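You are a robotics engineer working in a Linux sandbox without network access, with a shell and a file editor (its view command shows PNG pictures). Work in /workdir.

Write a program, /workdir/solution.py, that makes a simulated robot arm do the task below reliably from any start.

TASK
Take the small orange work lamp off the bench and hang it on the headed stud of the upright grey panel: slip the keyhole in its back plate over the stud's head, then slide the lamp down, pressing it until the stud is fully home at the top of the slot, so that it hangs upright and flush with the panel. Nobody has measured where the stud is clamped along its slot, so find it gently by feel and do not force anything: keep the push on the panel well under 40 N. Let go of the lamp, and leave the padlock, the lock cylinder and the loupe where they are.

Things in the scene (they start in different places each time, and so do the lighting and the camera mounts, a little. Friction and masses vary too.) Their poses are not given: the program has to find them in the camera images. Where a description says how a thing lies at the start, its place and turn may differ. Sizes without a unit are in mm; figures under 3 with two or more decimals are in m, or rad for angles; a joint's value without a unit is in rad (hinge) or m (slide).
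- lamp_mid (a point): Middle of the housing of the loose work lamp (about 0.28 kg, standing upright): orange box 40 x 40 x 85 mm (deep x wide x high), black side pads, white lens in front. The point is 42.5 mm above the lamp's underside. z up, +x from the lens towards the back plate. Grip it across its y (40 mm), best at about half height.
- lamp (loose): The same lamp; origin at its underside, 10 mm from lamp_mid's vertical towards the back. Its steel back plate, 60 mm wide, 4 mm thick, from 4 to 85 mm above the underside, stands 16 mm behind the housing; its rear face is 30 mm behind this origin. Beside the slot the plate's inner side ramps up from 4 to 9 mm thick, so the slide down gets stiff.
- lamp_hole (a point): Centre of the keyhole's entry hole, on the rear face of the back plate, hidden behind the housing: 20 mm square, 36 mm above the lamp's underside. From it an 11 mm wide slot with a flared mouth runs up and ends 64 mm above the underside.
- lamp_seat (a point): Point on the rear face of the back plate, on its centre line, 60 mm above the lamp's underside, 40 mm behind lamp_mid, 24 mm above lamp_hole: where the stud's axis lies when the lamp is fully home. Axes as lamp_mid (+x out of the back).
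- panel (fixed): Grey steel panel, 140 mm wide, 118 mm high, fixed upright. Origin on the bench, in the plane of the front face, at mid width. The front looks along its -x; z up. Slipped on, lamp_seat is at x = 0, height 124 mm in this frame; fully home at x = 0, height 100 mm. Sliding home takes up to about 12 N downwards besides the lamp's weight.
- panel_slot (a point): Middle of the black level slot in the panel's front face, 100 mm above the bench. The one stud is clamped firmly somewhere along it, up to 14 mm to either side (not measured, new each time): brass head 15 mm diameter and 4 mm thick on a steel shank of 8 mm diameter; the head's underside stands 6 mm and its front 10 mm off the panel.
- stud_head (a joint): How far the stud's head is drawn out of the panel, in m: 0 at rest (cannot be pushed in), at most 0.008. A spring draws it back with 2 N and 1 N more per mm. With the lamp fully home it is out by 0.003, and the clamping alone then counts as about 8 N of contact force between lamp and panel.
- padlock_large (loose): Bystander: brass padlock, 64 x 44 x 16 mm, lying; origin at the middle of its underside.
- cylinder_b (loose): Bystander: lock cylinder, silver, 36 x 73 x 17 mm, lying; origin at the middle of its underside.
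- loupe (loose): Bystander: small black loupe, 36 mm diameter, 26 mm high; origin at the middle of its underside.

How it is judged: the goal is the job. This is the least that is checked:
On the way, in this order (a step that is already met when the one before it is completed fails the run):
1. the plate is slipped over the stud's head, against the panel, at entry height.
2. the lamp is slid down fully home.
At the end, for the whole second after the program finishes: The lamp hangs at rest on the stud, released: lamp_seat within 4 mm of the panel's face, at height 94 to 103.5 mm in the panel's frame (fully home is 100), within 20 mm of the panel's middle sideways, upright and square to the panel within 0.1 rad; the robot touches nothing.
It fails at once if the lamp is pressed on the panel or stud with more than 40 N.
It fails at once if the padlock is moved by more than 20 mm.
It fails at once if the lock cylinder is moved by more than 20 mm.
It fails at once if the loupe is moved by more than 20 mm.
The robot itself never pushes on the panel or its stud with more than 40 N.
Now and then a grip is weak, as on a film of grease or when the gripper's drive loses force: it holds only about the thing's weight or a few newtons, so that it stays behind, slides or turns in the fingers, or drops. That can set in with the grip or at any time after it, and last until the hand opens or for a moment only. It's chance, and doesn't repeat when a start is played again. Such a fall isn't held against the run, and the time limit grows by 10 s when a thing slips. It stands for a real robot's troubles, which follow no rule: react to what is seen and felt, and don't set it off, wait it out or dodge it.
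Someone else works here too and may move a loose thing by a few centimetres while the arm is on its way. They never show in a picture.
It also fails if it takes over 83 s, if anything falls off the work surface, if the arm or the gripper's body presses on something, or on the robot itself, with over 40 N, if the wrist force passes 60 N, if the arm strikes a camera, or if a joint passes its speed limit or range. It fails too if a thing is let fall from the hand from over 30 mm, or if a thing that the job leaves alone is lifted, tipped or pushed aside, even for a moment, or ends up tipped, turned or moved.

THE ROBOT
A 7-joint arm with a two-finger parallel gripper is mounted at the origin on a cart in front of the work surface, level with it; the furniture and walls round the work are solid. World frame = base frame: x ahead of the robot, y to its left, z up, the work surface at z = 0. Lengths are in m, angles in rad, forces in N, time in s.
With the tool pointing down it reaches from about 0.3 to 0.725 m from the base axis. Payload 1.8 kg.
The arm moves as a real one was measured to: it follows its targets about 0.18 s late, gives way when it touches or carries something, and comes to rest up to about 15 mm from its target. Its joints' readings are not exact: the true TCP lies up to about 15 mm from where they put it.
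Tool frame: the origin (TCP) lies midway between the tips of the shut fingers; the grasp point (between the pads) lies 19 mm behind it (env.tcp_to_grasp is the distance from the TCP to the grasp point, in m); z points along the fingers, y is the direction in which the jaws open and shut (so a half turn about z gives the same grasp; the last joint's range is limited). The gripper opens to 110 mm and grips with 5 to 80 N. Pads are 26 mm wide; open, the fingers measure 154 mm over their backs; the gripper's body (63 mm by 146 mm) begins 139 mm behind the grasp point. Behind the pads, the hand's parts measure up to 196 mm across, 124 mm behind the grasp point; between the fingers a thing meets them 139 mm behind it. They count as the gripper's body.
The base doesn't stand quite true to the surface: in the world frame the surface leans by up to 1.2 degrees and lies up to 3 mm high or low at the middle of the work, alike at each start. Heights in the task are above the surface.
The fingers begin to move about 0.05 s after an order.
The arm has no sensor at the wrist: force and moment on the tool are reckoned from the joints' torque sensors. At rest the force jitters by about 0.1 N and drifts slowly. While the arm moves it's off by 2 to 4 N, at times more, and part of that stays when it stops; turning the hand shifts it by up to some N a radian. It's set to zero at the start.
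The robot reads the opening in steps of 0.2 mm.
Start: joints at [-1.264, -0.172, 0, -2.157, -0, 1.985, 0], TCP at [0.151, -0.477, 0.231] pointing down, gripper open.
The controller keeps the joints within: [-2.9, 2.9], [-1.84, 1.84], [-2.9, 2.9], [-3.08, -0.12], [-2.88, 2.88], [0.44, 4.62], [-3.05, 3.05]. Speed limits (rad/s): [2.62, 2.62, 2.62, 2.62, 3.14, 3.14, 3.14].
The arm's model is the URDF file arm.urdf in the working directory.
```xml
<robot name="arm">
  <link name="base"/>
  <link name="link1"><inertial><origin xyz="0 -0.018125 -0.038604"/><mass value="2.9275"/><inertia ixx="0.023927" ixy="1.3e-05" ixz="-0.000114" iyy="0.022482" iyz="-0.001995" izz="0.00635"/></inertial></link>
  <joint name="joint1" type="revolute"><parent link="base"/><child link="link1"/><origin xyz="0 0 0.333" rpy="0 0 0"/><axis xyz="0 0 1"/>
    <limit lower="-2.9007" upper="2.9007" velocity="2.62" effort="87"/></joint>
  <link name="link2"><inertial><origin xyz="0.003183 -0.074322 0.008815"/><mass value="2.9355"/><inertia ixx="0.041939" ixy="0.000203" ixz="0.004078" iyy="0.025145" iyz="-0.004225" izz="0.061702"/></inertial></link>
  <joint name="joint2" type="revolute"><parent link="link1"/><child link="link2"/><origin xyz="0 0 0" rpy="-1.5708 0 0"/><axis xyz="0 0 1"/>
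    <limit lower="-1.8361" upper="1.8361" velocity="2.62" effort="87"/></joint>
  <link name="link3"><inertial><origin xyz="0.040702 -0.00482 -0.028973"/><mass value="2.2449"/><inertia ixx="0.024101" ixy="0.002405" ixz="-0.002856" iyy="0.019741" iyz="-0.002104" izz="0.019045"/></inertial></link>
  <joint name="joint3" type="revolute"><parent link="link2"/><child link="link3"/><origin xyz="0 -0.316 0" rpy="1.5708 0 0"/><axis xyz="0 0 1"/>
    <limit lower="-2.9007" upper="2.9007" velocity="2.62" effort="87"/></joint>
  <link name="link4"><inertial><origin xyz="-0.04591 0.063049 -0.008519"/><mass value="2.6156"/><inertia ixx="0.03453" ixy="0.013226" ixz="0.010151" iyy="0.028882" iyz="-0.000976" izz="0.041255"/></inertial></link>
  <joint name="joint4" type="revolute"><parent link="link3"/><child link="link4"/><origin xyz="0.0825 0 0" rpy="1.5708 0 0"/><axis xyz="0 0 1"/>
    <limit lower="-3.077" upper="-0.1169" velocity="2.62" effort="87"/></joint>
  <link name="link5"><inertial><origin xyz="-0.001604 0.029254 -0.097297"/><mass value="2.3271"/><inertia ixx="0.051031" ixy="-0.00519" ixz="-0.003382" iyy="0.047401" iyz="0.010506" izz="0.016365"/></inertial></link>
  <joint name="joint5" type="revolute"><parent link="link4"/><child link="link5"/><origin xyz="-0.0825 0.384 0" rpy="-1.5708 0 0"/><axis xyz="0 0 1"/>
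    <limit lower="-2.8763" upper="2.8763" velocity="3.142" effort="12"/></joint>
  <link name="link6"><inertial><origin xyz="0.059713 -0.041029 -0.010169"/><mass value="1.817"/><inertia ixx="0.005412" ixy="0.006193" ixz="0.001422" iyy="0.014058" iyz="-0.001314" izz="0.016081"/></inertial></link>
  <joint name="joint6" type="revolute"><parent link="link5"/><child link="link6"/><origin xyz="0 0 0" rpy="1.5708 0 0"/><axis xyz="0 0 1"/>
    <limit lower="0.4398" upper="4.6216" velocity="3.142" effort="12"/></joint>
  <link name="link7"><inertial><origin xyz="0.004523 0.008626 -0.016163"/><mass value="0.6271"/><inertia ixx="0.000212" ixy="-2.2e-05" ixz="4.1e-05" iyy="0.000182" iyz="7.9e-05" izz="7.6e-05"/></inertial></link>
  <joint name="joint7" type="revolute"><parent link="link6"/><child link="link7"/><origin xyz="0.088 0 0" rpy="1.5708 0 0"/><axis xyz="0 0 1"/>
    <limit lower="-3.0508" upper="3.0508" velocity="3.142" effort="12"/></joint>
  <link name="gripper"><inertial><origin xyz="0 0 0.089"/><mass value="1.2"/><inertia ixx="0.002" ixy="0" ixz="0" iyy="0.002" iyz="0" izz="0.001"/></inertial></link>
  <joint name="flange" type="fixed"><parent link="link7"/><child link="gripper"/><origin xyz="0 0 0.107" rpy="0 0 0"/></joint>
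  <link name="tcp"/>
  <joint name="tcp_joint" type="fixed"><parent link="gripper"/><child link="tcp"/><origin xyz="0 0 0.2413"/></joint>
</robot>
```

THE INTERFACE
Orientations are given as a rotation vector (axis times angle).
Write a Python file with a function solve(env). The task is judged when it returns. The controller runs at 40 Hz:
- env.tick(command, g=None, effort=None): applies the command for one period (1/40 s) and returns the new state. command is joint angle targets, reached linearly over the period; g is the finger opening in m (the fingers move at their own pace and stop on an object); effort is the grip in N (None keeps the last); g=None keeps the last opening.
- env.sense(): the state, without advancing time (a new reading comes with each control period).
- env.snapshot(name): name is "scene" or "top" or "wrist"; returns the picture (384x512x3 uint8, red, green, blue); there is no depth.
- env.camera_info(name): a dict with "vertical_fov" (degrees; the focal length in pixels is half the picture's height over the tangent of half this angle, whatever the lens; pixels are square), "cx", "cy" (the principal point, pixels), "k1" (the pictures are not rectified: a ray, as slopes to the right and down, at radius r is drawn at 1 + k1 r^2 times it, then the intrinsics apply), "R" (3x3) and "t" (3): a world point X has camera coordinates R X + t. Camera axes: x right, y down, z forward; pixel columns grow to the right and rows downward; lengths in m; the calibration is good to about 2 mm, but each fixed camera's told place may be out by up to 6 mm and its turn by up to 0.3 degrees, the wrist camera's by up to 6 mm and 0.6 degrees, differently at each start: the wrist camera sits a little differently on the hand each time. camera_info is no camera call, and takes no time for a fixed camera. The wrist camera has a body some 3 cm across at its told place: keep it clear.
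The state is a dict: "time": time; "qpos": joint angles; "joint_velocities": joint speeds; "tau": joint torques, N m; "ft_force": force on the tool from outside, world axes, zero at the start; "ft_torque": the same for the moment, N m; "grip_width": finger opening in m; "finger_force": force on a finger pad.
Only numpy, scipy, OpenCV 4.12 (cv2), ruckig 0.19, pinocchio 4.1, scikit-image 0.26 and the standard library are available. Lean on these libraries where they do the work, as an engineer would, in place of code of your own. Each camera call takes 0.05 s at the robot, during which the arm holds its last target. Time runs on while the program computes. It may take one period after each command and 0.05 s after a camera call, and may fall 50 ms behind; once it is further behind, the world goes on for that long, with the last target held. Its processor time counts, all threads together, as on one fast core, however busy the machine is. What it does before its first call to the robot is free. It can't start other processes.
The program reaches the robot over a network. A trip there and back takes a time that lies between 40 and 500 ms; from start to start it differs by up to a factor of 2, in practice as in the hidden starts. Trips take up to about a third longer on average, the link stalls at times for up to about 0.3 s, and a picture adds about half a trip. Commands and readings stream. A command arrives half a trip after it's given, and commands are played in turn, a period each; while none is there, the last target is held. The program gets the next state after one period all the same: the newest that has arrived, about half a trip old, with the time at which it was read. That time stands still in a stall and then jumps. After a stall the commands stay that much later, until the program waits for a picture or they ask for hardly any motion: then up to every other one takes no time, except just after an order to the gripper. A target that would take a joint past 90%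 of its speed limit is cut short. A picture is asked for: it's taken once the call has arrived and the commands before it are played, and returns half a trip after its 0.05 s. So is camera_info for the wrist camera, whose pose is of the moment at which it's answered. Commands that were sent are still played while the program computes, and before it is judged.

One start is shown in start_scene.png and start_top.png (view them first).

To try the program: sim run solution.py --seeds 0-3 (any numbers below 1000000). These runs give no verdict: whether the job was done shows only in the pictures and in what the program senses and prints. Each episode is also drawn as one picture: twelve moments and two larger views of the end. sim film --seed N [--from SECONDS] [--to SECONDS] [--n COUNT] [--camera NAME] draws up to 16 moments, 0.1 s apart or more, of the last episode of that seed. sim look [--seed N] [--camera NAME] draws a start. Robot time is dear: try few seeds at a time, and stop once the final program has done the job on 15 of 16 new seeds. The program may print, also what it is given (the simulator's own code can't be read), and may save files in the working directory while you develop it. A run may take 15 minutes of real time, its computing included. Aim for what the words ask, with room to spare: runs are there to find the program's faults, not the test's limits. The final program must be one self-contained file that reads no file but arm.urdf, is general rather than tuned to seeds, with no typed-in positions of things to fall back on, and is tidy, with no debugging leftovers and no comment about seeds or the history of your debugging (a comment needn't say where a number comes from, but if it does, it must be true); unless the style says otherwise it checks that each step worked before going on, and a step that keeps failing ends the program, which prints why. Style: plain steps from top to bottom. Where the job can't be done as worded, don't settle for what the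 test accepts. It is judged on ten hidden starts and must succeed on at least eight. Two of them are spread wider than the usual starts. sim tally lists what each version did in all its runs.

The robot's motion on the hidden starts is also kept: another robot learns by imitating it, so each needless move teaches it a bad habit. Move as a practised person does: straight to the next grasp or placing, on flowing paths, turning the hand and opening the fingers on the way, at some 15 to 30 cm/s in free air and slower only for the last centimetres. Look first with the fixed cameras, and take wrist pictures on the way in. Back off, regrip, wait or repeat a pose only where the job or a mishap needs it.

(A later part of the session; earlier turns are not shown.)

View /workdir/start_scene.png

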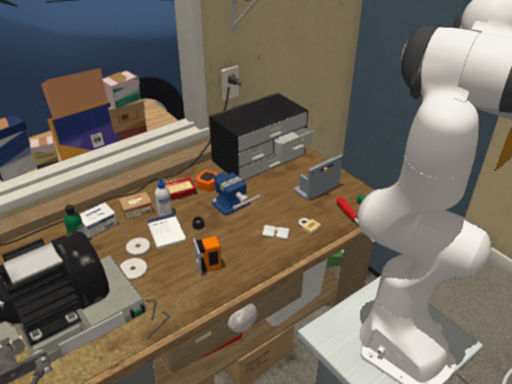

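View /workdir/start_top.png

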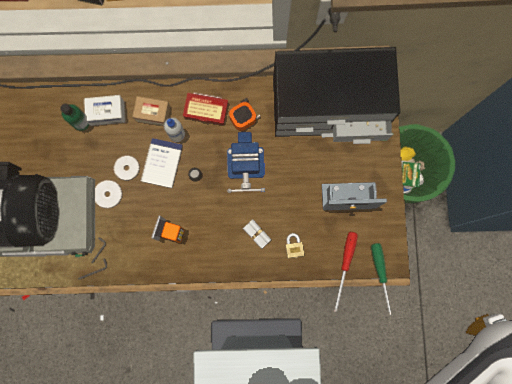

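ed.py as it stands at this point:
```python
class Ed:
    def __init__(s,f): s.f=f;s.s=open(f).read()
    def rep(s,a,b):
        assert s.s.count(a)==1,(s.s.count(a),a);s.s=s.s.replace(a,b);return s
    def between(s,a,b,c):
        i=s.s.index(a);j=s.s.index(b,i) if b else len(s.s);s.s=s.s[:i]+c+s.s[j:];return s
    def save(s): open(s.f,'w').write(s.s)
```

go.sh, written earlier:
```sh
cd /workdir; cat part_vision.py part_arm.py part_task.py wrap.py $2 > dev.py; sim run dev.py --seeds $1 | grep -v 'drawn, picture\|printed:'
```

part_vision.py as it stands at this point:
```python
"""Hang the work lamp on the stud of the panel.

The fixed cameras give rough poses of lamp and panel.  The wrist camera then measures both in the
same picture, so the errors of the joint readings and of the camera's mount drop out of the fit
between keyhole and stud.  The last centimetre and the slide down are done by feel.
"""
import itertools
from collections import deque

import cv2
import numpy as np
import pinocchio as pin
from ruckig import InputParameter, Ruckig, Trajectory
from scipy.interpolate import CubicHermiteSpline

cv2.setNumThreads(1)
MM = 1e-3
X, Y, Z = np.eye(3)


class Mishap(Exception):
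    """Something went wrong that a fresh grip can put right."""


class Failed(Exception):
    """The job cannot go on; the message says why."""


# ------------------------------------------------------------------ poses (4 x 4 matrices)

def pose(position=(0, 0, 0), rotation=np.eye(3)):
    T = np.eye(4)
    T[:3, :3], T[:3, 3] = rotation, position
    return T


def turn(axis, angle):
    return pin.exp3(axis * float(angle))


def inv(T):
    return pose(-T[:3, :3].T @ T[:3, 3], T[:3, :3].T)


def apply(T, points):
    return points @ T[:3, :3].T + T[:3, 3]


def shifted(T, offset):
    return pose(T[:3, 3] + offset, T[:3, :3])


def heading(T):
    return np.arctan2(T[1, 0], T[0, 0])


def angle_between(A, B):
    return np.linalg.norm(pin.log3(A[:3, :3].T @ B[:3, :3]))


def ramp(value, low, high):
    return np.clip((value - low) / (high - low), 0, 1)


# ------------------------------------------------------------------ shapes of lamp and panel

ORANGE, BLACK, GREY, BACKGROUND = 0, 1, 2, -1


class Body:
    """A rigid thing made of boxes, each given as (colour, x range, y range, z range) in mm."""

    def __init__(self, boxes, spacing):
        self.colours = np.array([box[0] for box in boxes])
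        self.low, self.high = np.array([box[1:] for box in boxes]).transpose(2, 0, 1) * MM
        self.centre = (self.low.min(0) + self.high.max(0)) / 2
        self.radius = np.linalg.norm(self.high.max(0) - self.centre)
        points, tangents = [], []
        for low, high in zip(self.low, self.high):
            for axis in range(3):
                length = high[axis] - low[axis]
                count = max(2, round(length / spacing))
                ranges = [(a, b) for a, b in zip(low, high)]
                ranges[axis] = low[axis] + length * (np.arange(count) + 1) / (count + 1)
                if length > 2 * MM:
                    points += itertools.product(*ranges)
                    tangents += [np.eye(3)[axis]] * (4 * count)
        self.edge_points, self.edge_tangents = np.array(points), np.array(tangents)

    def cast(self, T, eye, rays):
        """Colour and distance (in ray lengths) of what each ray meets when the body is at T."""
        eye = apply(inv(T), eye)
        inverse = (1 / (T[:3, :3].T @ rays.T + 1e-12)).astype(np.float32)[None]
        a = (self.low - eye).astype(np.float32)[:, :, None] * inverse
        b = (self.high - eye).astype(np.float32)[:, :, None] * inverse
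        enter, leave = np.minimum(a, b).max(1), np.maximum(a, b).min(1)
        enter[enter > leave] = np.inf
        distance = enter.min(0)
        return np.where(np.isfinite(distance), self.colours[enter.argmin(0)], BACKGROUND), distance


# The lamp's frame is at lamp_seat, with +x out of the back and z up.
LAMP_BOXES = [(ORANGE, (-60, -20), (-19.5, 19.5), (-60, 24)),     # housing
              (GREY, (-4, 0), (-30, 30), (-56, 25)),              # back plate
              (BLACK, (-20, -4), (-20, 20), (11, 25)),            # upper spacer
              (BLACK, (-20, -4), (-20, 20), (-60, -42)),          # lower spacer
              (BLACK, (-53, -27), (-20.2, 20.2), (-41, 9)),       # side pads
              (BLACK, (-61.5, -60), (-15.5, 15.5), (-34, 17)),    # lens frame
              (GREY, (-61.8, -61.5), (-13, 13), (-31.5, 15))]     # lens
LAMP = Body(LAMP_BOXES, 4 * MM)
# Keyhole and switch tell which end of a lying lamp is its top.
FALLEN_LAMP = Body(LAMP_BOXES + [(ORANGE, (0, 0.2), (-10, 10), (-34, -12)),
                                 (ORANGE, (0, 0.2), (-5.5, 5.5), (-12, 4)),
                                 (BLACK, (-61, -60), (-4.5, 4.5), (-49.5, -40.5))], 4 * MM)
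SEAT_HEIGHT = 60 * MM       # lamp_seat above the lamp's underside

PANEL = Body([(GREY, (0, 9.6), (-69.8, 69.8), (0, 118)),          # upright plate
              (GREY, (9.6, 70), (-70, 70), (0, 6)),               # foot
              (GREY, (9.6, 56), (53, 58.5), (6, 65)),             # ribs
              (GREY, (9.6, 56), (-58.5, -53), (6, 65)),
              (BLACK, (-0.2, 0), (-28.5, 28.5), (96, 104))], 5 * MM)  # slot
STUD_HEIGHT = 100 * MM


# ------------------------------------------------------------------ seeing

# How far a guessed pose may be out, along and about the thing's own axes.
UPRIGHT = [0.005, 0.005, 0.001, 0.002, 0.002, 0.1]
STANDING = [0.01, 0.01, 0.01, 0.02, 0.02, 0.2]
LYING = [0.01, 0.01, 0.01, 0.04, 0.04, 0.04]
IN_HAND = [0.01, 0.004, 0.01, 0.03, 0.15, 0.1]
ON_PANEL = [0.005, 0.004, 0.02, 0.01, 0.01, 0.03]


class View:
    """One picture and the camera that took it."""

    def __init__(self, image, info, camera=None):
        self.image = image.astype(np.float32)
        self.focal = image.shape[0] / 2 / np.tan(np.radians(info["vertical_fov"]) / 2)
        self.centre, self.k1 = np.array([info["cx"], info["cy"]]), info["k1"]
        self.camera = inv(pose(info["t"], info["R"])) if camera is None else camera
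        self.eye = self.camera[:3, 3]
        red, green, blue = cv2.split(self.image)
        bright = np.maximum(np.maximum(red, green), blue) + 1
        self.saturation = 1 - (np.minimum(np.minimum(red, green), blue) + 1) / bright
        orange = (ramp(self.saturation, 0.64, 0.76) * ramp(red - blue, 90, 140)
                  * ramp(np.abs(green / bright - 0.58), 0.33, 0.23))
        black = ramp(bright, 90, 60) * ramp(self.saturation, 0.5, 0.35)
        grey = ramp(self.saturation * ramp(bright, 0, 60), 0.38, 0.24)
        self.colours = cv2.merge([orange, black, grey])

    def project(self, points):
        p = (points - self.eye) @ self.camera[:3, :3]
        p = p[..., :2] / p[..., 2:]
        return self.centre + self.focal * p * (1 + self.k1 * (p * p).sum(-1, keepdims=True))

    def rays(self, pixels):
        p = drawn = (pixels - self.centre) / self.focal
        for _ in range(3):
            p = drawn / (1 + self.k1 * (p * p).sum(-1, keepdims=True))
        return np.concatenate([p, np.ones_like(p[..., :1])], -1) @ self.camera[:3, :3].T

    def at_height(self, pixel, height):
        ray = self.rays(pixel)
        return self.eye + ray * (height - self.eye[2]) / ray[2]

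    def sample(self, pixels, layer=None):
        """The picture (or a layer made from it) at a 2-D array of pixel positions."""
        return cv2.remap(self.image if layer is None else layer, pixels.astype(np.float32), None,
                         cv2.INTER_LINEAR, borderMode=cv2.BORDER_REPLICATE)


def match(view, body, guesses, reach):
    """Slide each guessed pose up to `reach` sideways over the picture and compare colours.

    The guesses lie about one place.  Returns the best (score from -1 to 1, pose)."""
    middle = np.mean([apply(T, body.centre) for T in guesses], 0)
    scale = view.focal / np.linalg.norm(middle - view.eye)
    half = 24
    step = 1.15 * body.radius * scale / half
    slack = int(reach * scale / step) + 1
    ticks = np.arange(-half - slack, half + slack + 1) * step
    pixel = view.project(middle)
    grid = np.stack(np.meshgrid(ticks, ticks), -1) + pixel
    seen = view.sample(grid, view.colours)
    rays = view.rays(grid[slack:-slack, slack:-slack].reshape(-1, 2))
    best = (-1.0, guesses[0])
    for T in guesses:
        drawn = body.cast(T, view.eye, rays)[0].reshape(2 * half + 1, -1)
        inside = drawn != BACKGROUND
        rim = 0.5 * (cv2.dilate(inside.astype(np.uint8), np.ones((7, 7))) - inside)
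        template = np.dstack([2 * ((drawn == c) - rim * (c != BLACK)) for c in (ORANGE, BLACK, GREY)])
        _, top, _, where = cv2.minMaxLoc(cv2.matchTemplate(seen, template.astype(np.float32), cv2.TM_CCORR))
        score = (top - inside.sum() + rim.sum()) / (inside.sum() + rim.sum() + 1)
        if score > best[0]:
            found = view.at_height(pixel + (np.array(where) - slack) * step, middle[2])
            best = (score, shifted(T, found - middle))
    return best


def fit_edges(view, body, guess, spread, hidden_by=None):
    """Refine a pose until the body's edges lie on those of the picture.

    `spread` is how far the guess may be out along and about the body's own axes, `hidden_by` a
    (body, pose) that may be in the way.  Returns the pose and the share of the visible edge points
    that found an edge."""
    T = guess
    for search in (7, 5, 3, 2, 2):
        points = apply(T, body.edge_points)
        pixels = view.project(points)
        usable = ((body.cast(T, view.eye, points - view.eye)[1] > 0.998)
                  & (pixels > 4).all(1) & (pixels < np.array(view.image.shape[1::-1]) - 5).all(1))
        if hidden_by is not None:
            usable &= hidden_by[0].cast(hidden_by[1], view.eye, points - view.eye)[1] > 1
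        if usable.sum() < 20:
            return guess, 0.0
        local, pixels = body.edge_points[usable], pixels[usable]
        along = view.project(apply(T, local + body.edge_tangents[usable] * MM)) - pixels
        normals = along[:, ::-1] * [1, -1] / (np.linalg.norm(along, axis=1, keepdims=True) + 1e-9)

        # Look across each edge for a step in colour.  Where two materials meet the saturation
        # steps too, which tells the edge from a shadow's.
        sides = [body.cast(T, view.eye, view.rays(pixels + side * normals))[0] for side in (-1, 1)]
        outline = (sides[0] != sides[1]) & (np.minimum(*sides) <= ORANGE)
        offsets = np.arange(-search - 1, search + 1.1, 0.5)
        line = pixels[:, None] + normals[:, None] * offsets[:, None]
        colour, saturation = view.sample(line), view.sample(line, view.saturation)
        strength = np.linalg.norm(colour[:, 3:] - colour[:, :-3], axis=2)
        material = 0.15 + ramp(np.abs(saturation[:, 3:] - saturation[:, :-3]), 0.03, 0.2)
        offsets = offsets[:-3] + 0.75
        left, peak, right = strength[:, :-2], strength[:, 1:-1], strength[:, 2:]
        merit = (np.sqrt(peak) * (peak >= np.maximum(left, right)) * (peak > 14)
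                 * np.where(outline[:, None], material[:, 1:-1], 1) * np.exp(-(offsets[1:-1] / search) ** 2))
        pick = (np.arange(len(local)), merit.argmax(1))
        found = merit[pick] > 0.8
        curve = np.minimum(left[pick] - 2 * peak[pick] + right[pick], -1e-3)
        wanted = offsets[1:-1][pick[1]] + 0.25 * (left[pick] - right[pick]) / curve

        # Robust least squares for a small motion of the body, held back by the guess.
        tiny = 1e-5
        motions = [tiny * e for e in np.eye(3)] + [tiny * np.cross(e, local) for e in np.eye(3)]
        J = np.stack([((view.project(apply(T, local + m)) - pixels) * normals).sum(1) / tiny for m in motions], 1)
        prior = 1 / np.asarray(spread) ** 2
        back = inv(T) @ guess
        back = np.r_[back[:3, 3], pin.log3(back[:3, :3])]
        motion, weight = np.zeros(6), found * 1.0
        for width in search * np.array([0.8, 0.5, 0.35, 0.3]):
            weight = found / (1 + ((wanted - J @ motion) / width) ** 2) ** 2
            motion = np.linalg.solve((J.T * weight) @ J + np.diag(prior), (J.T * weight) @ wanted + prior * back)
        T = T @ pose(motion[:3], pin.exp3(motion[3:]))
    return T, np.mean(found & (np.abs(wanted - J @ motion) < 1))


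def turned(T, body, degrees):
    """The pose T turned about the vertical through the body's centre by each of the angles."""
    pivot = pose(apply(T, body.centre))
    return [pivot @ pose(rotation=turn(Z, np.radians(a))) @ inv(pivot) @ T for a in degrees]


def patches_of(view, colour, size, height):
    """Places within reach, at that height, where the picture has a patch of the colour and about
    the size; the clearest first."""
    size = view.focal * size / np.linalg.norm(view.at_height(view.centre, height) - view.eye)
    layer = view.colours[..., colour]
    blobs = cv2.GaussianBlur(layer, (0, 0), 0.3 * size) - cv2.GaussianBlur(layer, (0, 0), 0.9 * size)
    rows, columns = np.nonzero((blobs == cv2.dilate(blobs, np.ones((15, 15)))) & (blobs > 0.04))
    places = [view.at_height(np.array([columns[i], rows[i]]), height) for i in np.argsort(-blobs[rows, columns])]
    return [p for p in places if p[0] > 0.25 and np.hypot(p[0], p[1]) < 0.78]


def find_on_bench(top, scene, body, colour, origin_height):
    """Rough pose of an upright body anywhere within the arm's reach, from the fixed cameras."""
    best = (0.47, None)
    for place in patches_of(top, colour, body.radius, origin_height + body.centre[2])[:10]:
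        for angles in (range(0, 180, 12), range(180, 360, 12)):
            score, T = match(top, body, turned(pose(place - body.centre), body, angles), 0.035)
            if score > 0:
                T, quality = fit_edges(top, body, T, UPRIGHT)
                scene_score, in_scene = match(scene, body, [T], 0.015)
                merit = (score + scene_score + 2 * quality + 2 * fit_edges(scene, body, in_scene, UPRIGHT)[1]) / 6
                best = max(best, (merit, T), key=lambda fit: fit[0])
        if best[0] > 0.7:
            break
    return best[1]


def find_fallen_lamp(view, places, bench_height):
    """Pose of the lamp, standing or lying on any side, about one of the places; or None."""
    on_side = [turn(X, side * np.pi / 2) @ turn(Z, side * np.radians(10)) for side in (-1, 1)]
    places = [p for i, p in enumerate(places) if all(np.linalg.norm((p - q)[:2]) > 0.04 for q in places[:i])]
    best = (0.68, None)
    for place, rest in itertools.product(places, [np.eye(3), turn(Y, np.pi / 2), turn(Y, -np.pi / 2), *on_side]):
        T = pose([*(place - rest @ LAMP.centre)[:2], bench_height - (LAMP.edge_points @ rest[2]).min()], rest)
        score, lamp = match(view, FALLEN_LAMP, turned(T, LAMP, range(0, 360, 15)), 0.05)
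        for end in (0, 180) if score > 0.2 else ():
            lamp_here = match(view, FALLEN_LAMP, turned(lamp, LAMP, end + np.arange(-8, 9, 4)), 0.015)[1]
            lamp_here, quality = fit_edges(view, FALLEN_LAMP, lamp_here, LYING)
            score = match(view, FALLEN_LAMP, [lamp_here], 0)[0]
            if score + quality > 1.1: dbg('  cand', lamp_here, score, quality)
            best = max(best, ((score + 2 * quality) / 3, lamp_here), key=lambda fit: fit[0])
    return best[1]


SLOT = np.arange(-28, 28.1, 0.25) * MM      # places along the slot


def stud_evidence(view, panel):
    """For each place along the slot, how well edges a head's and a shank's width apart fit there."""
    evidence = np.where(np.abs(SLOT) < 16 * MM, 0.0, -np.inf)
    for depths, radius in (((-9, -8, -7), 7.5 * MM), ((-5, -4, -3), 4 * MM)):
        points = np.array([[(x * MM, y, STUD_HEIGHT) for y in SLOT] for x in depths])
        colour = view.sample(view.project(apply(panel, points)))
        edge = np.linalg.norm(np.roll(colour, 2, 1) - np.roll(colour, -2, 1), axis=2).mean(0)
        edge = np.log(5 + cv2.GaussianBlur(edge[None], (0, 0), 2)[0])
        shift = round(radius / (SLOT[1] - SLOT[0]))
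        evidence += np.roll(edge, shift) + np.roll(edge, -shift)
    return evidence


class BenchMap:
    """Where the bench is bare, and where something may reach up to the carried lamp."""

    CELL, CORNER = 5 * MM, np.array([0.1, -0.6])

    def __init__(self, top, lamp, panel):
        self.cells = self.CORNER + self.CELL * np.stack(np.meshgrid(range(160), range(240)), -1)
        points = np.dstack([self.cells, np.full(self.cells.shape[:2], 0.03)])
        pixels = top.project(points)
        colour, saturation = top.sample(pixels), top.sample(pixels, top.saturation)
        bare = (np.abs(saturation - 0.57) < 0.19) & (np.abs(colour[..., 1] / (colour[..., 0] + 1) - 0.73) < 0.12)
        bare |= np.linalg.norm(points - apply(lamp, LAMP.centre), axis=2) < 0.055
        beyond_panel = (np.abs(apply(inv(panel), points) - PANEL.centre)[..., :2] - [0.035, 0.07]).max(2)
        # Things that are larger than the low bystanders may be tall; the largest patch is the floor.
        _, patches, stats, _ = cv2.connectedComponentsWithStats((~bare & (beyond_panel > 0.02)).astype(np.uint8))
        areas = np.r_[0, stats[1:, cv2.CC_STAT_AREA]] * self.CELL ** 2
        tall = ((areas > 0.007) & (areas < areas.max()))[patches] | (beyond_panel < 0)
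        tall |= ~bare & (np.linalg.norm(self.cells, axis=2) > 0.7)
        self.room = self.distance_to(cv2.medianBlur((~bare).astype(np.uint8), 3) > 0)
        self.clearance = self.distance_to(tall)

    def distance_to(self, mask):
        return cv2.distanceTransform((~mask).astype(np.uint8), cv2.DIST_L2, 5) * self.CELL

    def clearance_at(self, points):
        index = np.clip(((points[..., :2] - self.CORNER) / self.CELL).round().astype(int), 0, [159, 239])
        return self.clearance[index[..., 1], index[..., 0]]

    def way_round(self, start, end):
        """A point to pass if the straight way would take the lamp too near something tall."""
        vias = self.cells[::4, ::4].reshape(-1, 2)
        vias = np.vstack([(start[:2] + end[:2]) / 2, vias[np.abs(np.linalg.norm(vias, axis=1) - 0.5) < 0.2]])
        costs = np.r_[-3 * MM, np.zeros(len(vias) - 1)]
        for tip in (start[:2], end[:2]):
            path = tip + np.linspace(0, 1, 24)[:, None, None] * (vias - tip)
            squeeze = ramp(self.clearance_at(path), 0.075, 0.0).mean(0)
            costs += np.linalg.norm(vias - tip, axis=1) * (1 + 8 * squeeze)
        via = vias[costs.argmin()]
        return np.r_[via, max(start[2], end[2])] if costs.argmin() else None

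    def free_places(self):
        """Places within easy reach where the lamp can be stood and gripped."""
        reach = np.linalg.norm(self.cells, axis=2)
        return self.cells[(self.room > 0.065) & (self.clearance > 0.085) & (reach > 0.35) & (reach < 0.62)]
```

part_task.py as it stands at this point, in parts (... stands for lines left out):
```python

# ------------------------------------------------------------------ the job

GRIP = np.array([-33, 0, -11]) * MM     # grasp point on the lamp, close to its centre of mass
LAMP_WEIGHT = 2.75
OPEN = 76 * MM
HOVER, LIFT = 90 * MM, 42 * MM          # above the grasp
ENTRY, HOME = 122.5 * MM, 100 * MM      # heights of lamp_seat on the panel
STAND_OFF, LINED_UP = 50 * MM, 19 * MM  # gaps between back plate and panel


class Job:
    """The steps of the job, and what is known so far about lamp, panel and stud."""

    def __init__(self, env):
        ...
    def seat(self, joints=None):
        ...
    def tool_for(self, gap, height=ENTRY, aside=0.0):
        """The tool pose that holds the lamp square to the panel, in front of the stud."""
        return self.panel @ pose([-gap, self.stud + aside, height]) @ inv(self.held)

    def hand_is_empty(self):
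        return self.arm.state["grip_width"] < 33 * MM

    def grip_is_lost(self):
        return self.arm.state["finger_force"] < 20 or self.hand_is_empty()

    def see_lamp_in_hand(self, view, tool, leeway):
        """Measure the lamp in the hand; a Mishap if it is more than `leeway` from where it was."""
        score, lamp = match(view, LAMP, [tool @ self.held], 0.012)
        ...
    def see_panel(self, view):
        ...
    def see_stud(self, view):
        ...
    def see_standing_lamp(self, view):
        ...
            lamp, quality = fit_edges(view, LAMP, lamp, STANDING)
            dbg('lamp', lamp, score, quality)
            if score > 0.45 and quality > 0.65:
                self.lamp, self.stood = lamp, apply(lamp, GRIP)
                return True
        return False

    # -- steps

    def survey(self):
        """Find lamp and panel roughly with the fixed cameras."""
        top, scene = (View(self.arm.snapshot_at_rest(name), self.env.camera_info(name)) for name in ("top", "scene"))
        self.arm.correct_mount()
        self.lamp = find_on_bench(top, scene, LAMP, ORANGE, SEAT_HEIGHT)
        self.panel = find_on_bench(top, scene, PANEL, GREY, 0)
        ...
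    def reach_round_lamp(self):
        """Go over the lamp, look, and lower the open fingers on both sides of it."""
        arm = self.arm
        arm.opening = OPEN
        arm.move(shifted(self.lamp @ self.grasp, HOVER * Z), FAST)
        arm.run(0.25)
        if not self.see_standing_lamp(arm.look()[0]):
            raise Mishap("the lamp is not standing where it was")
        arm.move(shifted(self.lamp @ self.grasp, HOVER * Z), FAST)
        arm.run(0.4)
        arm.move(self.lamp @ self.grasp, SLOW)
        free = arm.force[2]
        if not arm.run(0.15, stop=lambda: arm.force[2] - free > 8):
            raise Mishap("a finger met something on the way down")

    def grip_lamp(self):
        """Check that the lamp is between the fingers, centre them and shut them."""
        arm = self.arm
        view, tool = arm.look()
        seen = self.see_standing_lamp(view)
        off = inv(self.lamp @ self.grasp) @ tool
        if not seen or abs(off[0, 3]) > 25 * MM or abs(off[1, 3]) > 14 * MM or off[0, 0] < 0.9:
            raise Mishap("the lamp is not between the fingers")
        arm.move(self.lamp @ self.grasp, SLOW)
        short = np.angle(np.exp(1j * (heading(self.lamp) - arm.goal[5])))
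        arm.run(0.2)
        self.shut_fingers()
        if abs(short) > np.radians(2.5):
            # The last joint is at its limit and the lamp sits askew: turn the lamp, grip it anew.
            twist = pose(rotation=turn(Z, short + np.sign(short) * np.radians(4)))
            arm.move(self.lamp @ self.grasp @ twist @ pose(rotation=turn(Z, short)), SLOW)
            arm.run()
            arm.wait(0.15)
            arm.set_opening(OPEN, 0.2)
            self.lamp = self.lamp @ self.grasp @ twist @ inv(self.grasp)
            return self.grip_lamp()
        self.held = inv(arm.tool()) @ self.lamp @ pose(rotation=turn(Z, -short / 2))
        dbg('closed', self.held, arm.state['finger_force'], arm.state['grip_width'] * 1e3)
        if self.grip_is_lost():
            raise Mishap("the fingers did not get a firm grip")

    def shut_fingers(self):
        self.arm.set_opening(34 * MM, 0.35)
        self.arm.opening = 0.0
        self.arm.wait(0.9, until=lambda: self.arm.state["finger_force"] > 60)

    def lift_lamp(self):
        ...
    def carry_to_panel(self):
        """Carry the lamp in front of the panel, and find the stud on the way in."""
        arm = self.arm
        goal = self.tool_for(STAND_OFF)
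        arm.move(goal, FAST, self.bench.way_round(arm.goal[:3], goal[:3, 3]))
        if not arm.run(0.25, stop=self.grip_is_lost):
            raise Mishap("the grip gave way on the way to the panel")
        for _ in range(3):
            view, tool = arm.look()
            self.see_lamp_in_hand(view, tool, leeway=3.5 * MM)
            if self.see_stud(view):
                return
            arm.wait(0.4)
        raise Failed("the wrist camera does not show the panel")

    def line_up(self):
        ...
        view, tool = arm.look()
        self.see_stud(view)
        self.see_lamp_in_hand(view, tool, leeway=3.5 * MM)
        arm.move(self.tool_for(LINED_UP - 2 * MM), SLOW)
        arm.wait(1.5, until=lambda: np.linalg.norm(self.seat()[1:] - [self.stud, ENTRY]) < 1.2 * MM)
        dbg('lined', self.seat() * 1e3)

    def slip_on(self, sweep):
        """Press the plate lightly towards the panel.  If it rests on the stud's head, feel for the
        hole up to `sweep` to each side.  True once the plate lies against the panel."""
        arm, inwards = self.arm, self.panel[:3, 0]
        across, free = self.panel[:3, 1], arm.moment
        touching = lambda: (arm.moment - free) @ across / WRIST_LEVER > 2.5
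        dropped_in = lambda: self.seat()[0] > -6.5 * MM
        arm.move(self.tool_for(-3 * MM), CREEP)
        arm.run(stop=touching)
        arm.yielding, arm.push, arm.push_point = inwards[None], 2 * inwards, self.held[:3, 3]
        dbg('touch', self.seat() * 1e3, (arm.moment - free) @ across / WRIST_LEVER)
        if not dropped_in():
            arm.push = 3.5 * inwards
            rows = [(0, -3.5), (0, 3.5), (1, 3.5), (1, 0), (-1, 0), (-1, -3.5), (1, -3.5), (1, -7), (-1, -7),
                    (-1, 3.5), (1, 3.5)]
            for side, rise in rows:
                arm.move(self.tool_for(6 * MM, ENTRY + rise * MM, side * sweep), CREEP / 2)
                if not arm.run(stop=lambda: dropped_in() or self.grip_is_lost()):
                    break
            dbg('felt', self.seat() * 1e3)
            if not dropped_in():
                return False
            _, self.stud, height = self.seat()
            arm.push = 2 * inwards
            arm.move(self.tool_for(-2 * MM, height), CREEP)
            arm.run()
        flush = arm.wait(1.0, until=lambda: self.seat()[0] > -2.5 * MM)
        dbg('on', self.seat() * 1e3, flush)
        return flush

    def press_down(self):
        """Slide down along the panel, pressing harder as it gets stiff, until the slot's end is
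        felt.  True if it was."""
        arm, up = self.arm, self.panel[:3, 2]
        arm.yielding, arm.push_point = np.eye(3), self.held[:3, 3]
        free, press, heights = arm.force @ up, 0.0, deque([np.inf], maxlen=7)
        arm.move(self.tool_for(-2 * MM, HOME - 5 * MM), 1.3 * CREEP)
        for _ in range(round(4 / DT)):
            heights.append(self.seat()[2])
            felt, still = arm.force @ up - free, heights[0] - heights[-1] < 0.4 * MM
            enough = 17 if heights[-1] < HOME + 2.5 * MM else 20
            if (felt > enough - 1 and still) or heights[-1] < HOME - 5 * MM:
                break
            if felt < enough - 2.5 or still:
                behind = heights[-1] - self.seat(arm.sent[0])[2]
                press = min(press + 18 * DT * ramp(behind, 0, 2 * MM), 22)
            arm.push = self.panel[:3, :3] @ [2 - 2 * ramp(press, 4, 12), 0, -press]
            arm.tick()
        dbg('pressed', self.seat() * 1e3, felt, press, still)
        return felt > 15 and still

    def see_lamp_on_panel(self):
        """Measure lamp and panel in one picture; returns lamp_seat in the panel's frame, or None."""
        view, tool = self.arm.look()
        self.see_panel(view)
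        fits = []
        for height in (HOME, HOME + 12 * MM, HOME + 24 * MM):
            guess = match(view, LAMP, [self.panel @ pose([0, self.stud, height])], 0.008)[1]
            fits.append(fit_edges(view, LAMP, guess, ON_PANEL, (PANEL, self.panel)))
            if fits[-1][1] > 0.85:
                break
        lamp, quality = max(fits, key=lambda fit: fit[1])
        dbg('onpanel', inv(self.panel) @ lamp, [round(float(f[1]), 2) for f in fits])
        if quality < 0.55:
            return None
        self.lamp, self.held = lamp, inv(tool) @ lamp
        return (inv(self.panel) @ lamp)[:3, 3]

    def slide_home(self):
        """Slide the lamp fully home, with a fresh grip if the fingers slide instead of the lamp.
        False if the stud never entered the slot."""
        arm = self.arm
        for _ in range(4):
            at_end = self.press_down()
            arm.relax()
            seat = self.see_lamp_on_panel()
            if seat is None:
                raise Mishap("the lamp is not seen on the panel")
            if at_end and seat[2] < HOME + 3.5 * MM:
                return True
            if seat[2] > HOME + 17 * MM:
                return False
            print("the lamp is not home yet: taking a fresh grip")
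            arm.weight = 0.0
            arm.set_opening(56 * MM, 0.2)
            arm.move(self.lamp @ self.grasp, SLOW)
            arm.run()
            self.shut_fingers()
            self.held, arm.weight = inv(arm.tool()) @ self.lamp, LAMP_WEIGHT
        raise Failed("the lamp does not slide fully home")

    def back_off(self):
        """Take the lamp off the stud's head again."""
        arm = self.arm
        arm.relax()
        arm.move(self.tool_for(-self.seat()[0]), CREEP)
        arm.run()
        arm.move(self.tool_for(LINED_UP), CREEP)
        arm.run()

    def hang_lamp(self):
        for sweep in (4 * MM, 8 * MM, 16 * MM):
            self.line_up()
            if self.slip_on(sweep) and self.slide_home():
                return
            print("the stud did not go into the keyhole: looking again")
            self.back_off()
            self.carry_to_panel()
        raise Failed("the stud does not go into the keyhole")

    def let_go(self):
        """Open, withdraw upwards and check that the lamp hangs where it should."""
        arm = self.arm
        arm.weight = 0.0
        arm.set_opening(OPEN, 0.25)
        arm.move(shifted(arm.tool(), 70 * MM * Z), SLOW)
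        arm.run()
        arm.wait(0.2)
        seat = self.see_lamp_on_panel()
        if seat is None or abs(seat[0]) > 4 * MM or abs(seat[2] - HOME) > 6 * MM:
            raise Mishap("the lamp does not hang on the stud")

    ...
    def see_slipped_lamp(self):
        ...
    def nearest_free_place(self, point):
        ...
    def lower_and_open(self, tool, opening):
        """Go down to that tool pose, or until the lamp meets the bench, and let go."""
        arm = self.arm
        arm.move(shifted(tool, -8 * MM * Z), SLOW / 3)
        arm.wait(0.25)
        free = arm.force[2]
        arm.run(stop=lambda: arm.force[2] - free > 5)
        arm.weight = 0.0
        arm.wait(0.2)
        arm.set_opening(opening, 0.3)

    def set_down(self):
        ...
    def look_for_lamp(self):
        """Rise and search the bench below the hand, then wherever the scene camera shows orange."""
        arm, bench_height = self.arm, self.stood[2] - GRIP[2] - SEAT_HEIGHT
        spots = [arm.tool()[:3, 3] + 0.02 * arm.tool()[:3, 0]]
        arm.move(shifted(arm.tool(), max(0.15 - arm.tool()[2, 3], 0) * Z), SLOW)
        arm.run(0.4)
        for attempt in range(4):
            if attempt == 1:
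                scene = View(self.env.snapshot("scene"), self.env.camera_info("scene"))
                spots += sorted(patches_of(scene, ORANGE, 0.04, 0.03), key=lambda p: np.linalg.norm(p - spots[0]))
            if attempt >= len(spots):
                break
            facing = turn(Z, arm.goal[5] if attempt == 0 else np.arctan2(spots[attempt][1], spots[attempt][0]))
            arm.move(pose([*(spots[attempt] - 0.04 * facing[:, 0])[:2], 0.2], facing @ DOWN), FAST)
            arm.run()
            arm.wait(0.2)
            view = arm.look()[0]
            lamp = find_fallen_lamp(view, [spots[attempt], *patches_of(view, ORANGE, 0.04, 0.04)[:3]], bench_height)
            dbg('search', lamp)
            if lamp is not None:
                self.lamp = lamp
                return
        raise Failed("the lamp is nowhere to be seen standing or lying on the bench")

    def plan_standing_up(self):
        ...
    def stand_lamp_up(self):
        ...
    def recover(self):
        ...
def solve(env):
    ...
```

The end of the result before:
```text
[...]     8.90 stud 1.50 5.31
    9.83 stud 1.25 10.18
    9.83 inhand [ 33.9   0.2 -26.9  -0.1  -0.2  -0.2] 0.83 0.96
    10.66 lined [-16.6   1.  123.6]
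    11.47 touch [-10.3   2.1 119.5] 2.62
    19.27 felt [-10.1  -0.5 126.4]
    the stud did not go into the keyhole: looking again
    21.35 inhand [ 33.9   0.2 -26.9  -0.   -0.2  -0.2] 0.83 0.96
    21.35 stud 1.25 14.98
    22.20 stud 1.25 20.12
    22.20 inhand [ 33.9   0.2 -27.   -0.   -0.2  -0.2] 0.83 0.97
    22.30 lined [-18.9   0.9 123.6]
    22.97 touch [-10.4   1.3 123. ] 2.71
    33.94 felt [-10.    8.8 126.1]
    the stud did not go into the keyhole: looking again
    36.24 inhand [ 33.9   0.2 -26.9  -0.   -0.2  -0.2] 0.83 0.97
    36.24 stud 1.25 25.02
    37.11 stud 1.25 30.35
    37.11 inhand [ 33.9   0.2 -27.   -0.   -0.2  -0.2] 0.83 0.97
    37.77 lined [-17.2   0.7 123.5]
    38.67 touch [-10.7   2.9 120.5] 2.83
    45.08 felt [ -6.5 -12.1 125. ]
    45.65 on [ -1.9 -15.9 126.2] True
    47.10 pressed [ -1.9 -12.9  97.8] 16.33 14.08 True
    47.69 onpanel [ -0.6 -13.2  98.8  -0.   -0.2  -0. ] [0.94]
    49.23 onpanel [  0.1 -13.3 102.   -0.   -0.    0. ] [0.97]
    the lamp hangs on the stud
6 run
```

```bash
cd /workdir; cat > inj_z.py <<'E'

_so=Job.slip_on
def so(self,sweep):
    key='%05d'%(abs(self.env.camera_info('top')['t'][1])*1e7%1e5);arm=self.arm
    z0,z1=(.131,.120) if key in('03745','61445') else (.110,.124)
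    arm.move(self.tool_for(.015,z0),CREEP);arm.run();arm.wait(.5)
    arm.move(self.tool_for(.009,z0),CREEP/2);arm.run();n=self.panel[:3,0]
    arm.yielding,arm.push,arm.push_point=n[None],4*n,self.held[:3,3];arm.wait(1)
    arm.move(self.tool_for(.009,z1),.003);tr=[]
    arm.run(stop=lambda:(tr.append(self.seat()*1e3),self.seat()[0]>-.007)[1])
    print('WINDOW',np.array(tr[::-6][:8][::-1]).T)
    raise Failed('calibrated')
Job.slip_on=so
E
bash go.sh 0-3 inj_z.py | grep -A2 'seed\|WINDOW' | grep -v peaks
```

```text
seed 0: ran (16.63 s, 0.24 s of it while the program computed)
    key 03745
--
    WINDOW [[ -8.4  -8.4  -8.4  -8.3  -8.2  -8.2  -8.2  -6.5]
     [  8.3   8.3   8.3   8.3   8.3   8.3   8.3   8.2]
     [131.7 131.2 130.  129.1 129.1 129.  128.7 128. ]]
--
seed 1: ran (16.47 s, 0.24 s of it while the program computed)
    key 61445
--
    WINDOW [[-10.4 -10.4 -10.4 -10.4 -10.3 -10.1  -9.9  -6.9]
     [ -5.6  -5.7  -5.8  -5.8  -6.   -6.2  -6.3  -7.3]
     [129.5 129.2 129.2 129.1 128.3 127.1 126.6 126. ]]
--
seed 2: ran (16.47 s, 0.24 s of it while the program computed)
    key 38354
--
    WINDOW [[-10.4 -10.4 -10.3 -10.3 -10.3 -10.3 -10.2  -6.5]
     [  2.7   2.7   2.8   2.8   2.9   2.9   3.    3. ]
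     [110.8 110.9 111.1 111.6 111.7 112.2 113.5 117.3]]
--
seed 3: ran (18.82 s, 0.24 s of it while the program computed)
    key 04675
--
    WINDOW [[-10.3 -10.2 -10.1  -9.8  -9.8  -9.8  -9.7  -5.5]
     [-11.3 -11.3 -11.4 -11.7 -11.7 -11.7 -11.7 -11.7]
     [110.3 111.3 112.8 114.  114.1 114.1 114.2 117.6]]
```

```bash
cd /workdir; export OMP_NUM_THREADS=1 OPENBLAS_NUM_THREADS=1; python3 - <<'E'
from ed import Ed
e=Ed('part_vision.py')
e.between("        orange = (ramp(","        black =",'''        lit = ramp(self.saturation, 0.64, 0.76) * ramp(red - blue, 90, 140) * ramp(green / bright, 0.91, 0.81)
        shaded = ramp(self.saturation, 0.72, 0.82) * ramp(red - blue, 35, 60) * ramp(green / bright, 0.62, 0.55)
        orange = np.maximum(lit, shaded) * ramp(green / bright, 0.25, 0.35)
''')
e.save()
e=Ed('part_task.py')
e.rep("ENTRY, HOME = 122.5 * MM, 100 * MM      #","ENTRY, HOME = 124 * MM, 100 * MM        #")
e.between("    def grip_lamp","    def shut_fingers",'''    def centre_and_shut(self):
        """Check that the lamp is between the fingers, centre them and shut them.  Returns the turn
        by which the last joint's range keeps the hand from being square to the lamp."""
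        arm = self.arm
        view, tool = arm.look()
        seen = self.see_standing_lamp(view)
        off = inv(self.lamp @ self.grasp) @ tool
        if not seen or abs(off[0, 3]) > 25 * MM or abs(off[1, 3]) > 14 * MM or off[0, 0] < 0.9:
            raise Mishap("the lamp is not between the fingers")
        arm.move(self.lamp @ self.grasp, SLOW)
        arm.run(0.2)
        self.shut_fingers()
        return (heading(self.lamp) - arm.goal[5] + np.pi) % (2 * np.pi) - np.pi

    def grip_lamp(self):
        """Grip the lamp squarely.  If the hand cannot turn far enough, turn the lamp a little first."""
        arm = self.arm
        askew = self.centre_and_shut()
        if abs(askew) > np.radians(2.5):
            twist = -np.degrees(askew) - 4 * np.sign(askew)
            self.lamp = turned(self.lamp, GRIP, [twist])[0]
            arm.move(turned(arm.tool(), np.zeros(3), [twist])[0], SLOW)
            arm.run()
            arm.wait(0.15)
            arm.set_opening(OPEN, 0.2)
            self.centre_and_shut()
        self.held = inv(arm.tool()) @ self.lamp
        dbg('closed', self.held, arm.state['finger_force'], arm.state['grip_width'] * 1e3)
        if self.grip_is_lost():
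            raise Mishap("the fingers did not get a firm grip")

''')
e.rep('''        if not arm.run(0.25, stop=self.grip_is_lost):
            raise Mishap("the grip gave way on the way to the panel")
''','''        free = arm.force
        if not arm.run(0.25, stop=lambda: self.grip_is_lost() or np.linalg.norm(arm.force - free) > 20):
            raise Mishap("the grip gave way, or the lamp met something, on the way to the panel")
''')
e.between("    def slip_on","    def press_down",'''    def feel_for_hole(self, sweep):
        """With the plate resting on the stud's head, slide it about until the head drops in."""
        arm = self.arm
        for side, rise in ((0, -4), (1, -4), (-1, -4), (-1, 0), (1, 0), (1, -9), (-1, -9), (-1, 4), (1, 4)):
            arm.move(self.tool_for(7 * MM, ENTRY + rise * MM, side * sweep), CREEP / 2)
            if not arm.run(stop=lambda: self.head_is_in() or self.grip_is_lost()):
                break
        dbg('felt', self.seat() * 1e3)
        return self.head_is_in()

    def slip_on(self, sweep):
        """Press the plate lightly towards the panel, feeling for the hole up to `sweep` to each
        side if the head does not go in.  True once the plate lies against the panel."""
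        arm, inwards, across, free = self.arm, self.panel[:3, 0], self.panel[:3, 1], self.arm.moment
        arm.move(self.tool_for(-1.5 * MM), CREEP)
        arm.run(stop=lambda: (arm.moment - free) @ across / WRIST_LEVER > 2.5)
        arm.yielding, arm.push, arm.push_point = inwards[None], 2.5 * inwards, self.held[:3, 3]
        dbg('touch', self.seat() * 1e3, (arm.moment - free) @ across / WRIST_LEVER)
        if not arm.wait(0.3, until=self.head_is_in):
            if not self.feel_for_hole(sweep):
                return False
            self.stud = self.seat()[1]
            arm.move(self.tool_for(-2 * MM), CREEP)
            arm.run()
        arm.wait(1.0, until=lambda: self.seat()[0] > -1.5 * MM)
        dbg('on', self.seat() * 1e3)
        seat = self.see_lamp_on_panel()
        return (self.seat() if seat is None else seat)[0] > -3.5 * MM

''')
e.between("    def see_lamp_on_panel","    def back_off",'''    def slide_home(self):
        """Slide the lamp fully home, with a fresh grip if the fingers slide instead of the lamp.
        False if the stud is not in the slot."""
        arm = self.arm
        for _ in range(4):
            end_felt = self.press_down()
            arm.relax()
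            seat = self.see_lamp_on_panel()
            if end_felt and (self.seat() if seat is None else seat)[2] < HOME + 3.5 * MM:
                return True
            if seat is None or seat[0] < -5 * MM or seat[2] > HOME + 17 * MM:
                return False
            print("the lamp is not pressed home yet: taking a fresh grip")
            arm.weight = 0.0
            arm.set_opening(56 * MM, 0.2)
            arm.move(self.lamp @ self.grasp, SLOW)
            arm.run()
            self.shut_fingers()
            self.held, arm.weight = inv(arm.tool()) @ self.lamp, LAMP_WEIGHT
        raise Failed("the lamp does not slide fully home")

''')
e.rep('''    # -- steps
''','''    def see_lamp_on_panel(self):
        """Measure lamp and panel in one picture; returns lamp_seat in the panel's frame, or None."""
        view = self.arm.look()[0]
        self.see_panel(view)
        fits = []
        for height in sorted((HOME, (HOME + ENTRY) / 2, ENTRY), key=lambda h: abs(h - self.seat()[2])):
            guess = match(view, LAMP, [self.panel @ pose([0, self.stud, height])], 0.012)[1]
            fits.append(fit_edges(view, LAMP, guess, ON_PANEL, (PANEL, self.panel)))
            if fits[-1][1] > 0.9:
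                break
        lamp, quality = max(fits, key=lambda fit: fit[1])
        dbg('onpanel', inv(self.panel) @ lamp, [round(float(f[1]), 2) for f in fits])
        if quality < 0.6:
            return None
        self.lamp = lamp
        return (inv(self.panel) @ lamp)[:3, 3]

    # -- steps
''')
e.rep("    def grip_is_lost",'''    def head_is_in(self):
        return self.seat()[0] > -6.5 * MM

    def grip_is_lost''')
e.rep('''        arm.move(self.tool_for(LINED_UP), CREEP)
        arm.run()
''','''        arm.move(self.tool_for(LINED_UP), CREEP)
        arm.run(0.2)
''')
e.rep('''    def hang_lamp(self):
        for sweep in (4 * MM, 8 * MM, 16 * MM):''','''    def hang_lamp(self):
        """Slip the keyhole over the head and slide the lamp home, feeling wider on a second try."""
        for sweep in (5 * MM, 16 * MM):''')
e.rep('''            print("the stud did not go''','''            if self.hand_is_empty():
                raise Mishap("the lamp has dropped at the panel")
            print("the stud did not go''')
e.rep('''        if seat is None or abs(seat[0]) > 4 * MM or abs(seat[2] - HOME) > 6 * MM:
            raise Mishap("the lamp does not hang on the stud")
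''','''        if seat is None or seat[2] < HOME - 20 * MM:
            raise Mishap("the lamp does not hang on the stud")
        if abs(seat[0]) > 4 * MM or abs(seat[2] - HOME) > 5 * MM:
            raise Failed("the lamp hangs, but not flush and fully home")
''')
e.rep("            if lamp is not None:\n","            if lamp is not None and apply(lamp, LAMP.centre)[2] < bench_height + 65 * MM:\n")
e.save()
import re
for f in('part_vision.py','part_task.py'):
    s=open(f).read()
    s=re.sub(r'turned\((self\.panel|self\.lamp|lamp|T), (LAMP|PANEL),',r'turned(\1, \2.centre,',s)
    s=s.replace("turned(pose(place - body.centre), body, angles)","turned(pose(place - body.centre), body.centre, angles)")
    s=s.replace('''def turned(T, body, degrees):
    """The pose T turned about the vertical through the body's centre by each of the angles."""
    pivot = pose(apply(T, body.centre))''','''def turned(T, point, degrees):
    """The pose T turned by each of the angles about the vertical through one of its own points."""
    pivot = pose(apply(T, point))''')
    open(f,'w').write(s)
E
grep -n "turned(" part_*.py | head -20; bash go.sh 20-27 | grep -v 'inhand\|panel \[.*0\.[0-9][0-9]$\|lamp \[\|key\|closed\|rough'
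```

```text
part_task.py:54:        score, panel = match(view, PANEL, turned(self.panel, PANEL.centre, (-4, 0, 4)), 0.04)
part_task.py:72:            lamp = match(view, LAMP, turned(self.lamp, LAMP.centre, angles), reach)[1]
part_task.py:73:            score, lamp = match(view, LAMP, turned(lamp, LAMP.centre, (-5, 0, 5)), 0.01)
part_task.py:146:            self.lamp = turned(self.lamp, GRIP, [twist])[0]
part_task.py:147:            arm.move(turned(arm.tool(), np.zeros(3), [twist])[0], SLOW)
part_vision.py:256:def turned(T, point, degrees):
part_vision.py:278:            score, T = match(top, body, turned(pose(place - body.centre), body.centre, angles), 0.035)
part_vision.py:296:        score, lamp = match(view, FALLEN_LAMP, turned(T, LAMP.centre, range(0, 360, 15)), 0.05)
part_vision.py:298:            lamp_here = match(view, FALLEN_LAMP, turned(lamp, LAMP.centre, end + np.arange(-8, 9, 4)), 0.015)[1]
seed 20: ran (39.88 s, 1.18 s of it while the program computed)
  peaks (forces smoothed over 0.04 s; joint_speed as a share of its limit): {'wrist_N': 49.71, 'joint_speed': 0.58}; upsets: ['lamp was moved 26 mm at 3.3 s']
    9.18 stud -2.25 4.63
    10.07 stud -2.25 8.74
    10.34 lined [-18.9  -1.4 123.2]
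    11.37 touch [ -0.8  -2.3 123.1] 1.16
    11.37 on [ -0.8  -2.3 123.1]
    11.51 onpanel [ -0.3  -1.9 123.1  -0.    0.1  -0. ] [0.92]
    13.48 pressed [-2.8 -1.3 94.8] 12.33 16.62 False
    13.87 onpanel [-5.3 -1.1 94.6 -0.  -0.5  0.6] [0.81, 0.49, 0.38]
    the lamp has slipped in the fingers
    17.17 slipped [ 38.7   0.  -31.8   0.3   3.2  -0. ] 0.90
    17.27 setdown [ 523.  -176.2  134.5   -1.5   -5.5    1.5] [ 413.  -169.2   60.9    0.    -0.     1.4] [ 372.6 -170.3   31.3   -0.3    3.2    1.3]
    the lamp is not between the fingers
    21.31   cand [ 513.9 -178.7   63.4   -0.5   -0.6  -27.2] 0.64 0.74
    21.31 search [ 513.9 -178.7   63.4   -0.5   -0.6  -27.2]
    the lamp has slipped in the fingers
    26.83 slipped [ 32.5  -0.1 -20.5   0.1  -3.3  -0.3] 0.91
    26.94 setdown [ 488.5 -177.7  125.3   -0.8    3.4   -0.1] [ 517.2 -162.2   64.9    0.     0.    -0. ] [ 485.9 -162.1   42.5   -0.1   -3.3   -0.3]
    32.04 stud -2.25 13.67
    32.88 stud -2.25 18.34
    33.25 lined [-17.5  -1.5 123.1]
    34.11 touch [ -2.8  -2.1 124.7] -0.15
    34.35 on [ -0.7  -1.6 123.3]
    34.70 onpanel [ -0.4  -1.5 123.   -0.    0.1   0.1] [0.94]
    36.48 pressed [-1.2 -0.7 97.1] 16.06 16.92 True
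    36.98 onpanel [-0.5 -1.3 98.7  0.1 -0.1 -0.1] [0.92]
    38.49 onpanel [  0.1  -1.3 100.   -0.   -0.3   0.1] [0.39, 0.91]
    the lamp hangs on the stud
seed 21: ran (16.36 s, 0.34 s of it while the program computed)
  peaks (forces smoothed over 0.04 s; joint_speed as a share of its limit): {'wrist_N': 16.08, 'joint_speed': 0.3}
    9.14 stud 3.75 6.75
    10.00 stud 3.75 10.67
    10.14 lined [-18.9   4.9 124.1]
    11.18 touch [ -0.7   3.9 123.2] 0.85
    11.18 on [ -0.7   3.9 123.2]
    11.31 onpanel [ -0.4   4.  123.3  -0.   -0.1   0.1] [0.96]
    13.13 pressed [-1.4  4.5 97.2] 16.37 16.88 True
    13.52 onpanel [-0.5  3.9 98.7 -0.  -0.4  0. ] [0.95]
    15.03 onpanel [-0.2  3.8 99.6  0.  -0.2  0.1] [0.57, 0.98]
    the lamp hangs on the stud
seed 22: ran (16.76 s, 0.38 s of it while the program computed)
  peaks (forces smoothed over 0.04 s; joint_speed as a share of its limit): {'wrist_N': 16.71, 'joint_speed': 0.3}
    9.23 stud -1.25 6.03
    10.13 stud -1.25 12.65
    10.55 lined [-17.6  -1.3 125.1]
    11.58 touch [ -1.2  -1.2 123.2] 1.05
    11.58 on [ -1.2  -1.2 123.2]
    11.70 onpanel [ -0.4  -1.3 122.9  -0.   -0.1   0.1] [0.97]
    13.55 pressed [-1.5  0.1 97.4] 16.31 16.62 True
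    13.94 onpanel [-0.8 -0.4 98.1 -0.  -0.1  0. ] [0.96]
    15.43 onpanel [-0.1 -0.6 99.7 -0.  -0.3  0.1] [0.99]
    the lamp hangs on the stud
seed 23: ran (15.45 s, 0.26 s of it while the program computed)
  peaks (forces smoothed over 0.04 s; joint_speed as a share of its limit): {'wrist_N': 15.4, 'joint_speed': 0.3}; upsets: ['lamp was moved 27 mm at 2.5 s']
    7.97 stud 4.25 5.64
    8.85 stud 4.25 10.81
    8.93 lined [-19.    5.3 124.5]
    9.95 touch [ -0.8   2.8 123.2] 1.07
    9.95 on [ -0.8   2.8 123.2]
    10.07 onpanel [ -0.4   2.7 123.1  -0.   -0.1  -0.1] [0.94]
    11.94 pressed [-1.3  4.5 98. ] 16.08 16.14 True
    12.32 onpanel [-0.5  4.1 98.9  0.  -0.3  0.1] [0.92]
    14.12 onpanel [  0.2   4.3 101.4   0.   -0.3  -0. ] [0.99]
    the lamp hangs on the stud
seed 24: ran (17.2 s, 0.25 s of it while the program computed)
  peaks (forces smoothed over 0.04 s; joint_speed as a share of its limit): {'wrist_N': 13.53, 'joint_speed': 0.33}; upsets: ['lamp was moved 35 mm at 3.3 s']
    9.35 stud 1.75 7.47
    10.27 stud 1.75 13.69
    10.32 lined [-17.7   1.9 125.1]
    11.34 touch [ -0.8   2.4 123.7] 0.98
    11.34 on [ -0.8   2.4 123.7]
    11.49 onpanel [ -0.3   2.7 123.9   0.   -0.1   0.1] [0.93]
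    13.95 pressed [-1.7  3.  95.2] 16.00 15.47 True
    14.34 onpanel [-1.2  2.7 98.2 -0.  -0.4  0.1] [0.89, 0.92]
    15.88 onpanel [ 0.1  2.5 99.8  0.  -0.2  0. ] [0.55, 1.0]
    the lamp hangs on the stud
seed 25: ran (16.46 s, 0.26 s of it while the program computed)
  peaks (forces smoothed over 0.04 s; joint_speed as a share of its limit): {'wrist_N': 19.01, 'joint_speed': 0.55}
    8.88 stud -14.25 4.22
    9.82 stud -14.25 8.14
    10.05 lined [-18.2 -13.6 125. ]
    11.07 touch [ -0.8 -13.7 123.4] -0.05
    11.07 on [ -0.8 -13.7 123.4]
    11.22 onpanel [ -0.4 -13.7 124.1  -0.1  -0.    0.1] [0.94]
    13.20 pressed [ -1.6 -13.2  97.3] 16.20 18.63 True
    13.61 onpanel [ -0.6 -13.4  98.2   0.   -0.2   0.1] [0.92]
    15.13 onpanel [  0.4 -13.5 100.    0.   -0.2  -0.1] [0.54, 0.98]
    the lamp hangs on the stud
seed 26: ran (16.87 s, 0.27 s of it while the program computed)
  peaks (forces smoothed over 0.04 s; joint_speed as a share of its limit): {'wrist_N': 14.99, 'joint_speed': 0.44}
    9.34 stud 9.75 1.78
    10.25 stud 9.00 5.92
    10.68 lined [-17.6   8.1 123.7]
    11.70 touch [ -0.9  10.6 124.2] 0.58
    11.70 on [ -0.9  10.6 124.2]
    11.82 onpanel [ -0.5  10.  123.8  -0.   -0.1   0. ] [0.93]
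    13.65 pressed [-1.2 10.6 97.3] 16.10 15.83 True
    14.04 onpanel [-0.6 10.  98.6  0.  -0.1  0.1] [0.94]
    15.55 onpanel [-0.  10.2 99.7  0.  -0.3  0.1] [1.0]
    the lamp hangs on the stud
seed 27: ran (17.87 s, 0.3 s of it while the program computed)
  peaks (forces smoothed over 0.04 s; joint_speed as a share of its limit): {'wrist_N': 14.37, 'joint_speed': 0.35}; upsets: ['lamp was moved 32 mm at 3.0 s']
    9.82 stud 12.25 7.56
    10.68 stud 12.25 11.86
    11.73 lined [-17.7  13.4 124.2]
    12.75 touch [ -1.   12.3 122.6] 1.31
    12.75 on [ -1.   12.3 122.6]
    12.90 onpanel [ -0.5  12.5 122.8  -0.1  -0.   -0. ] [0.9, 0.89, 0.31]
    14.49 pressed [-1.1 13.3 97.5] 16.09 14.87 True
    14.98 onpanel [-0.9 12.3 97.8 -0.  -0.2  0. ] [0.95]
    16.50 onpanel [  0.1  12.7 100.8  -0.   -0.2  -0.1] [0.53, 0.59, 0.98]
    the lamp hangs on the stud
8 run
```

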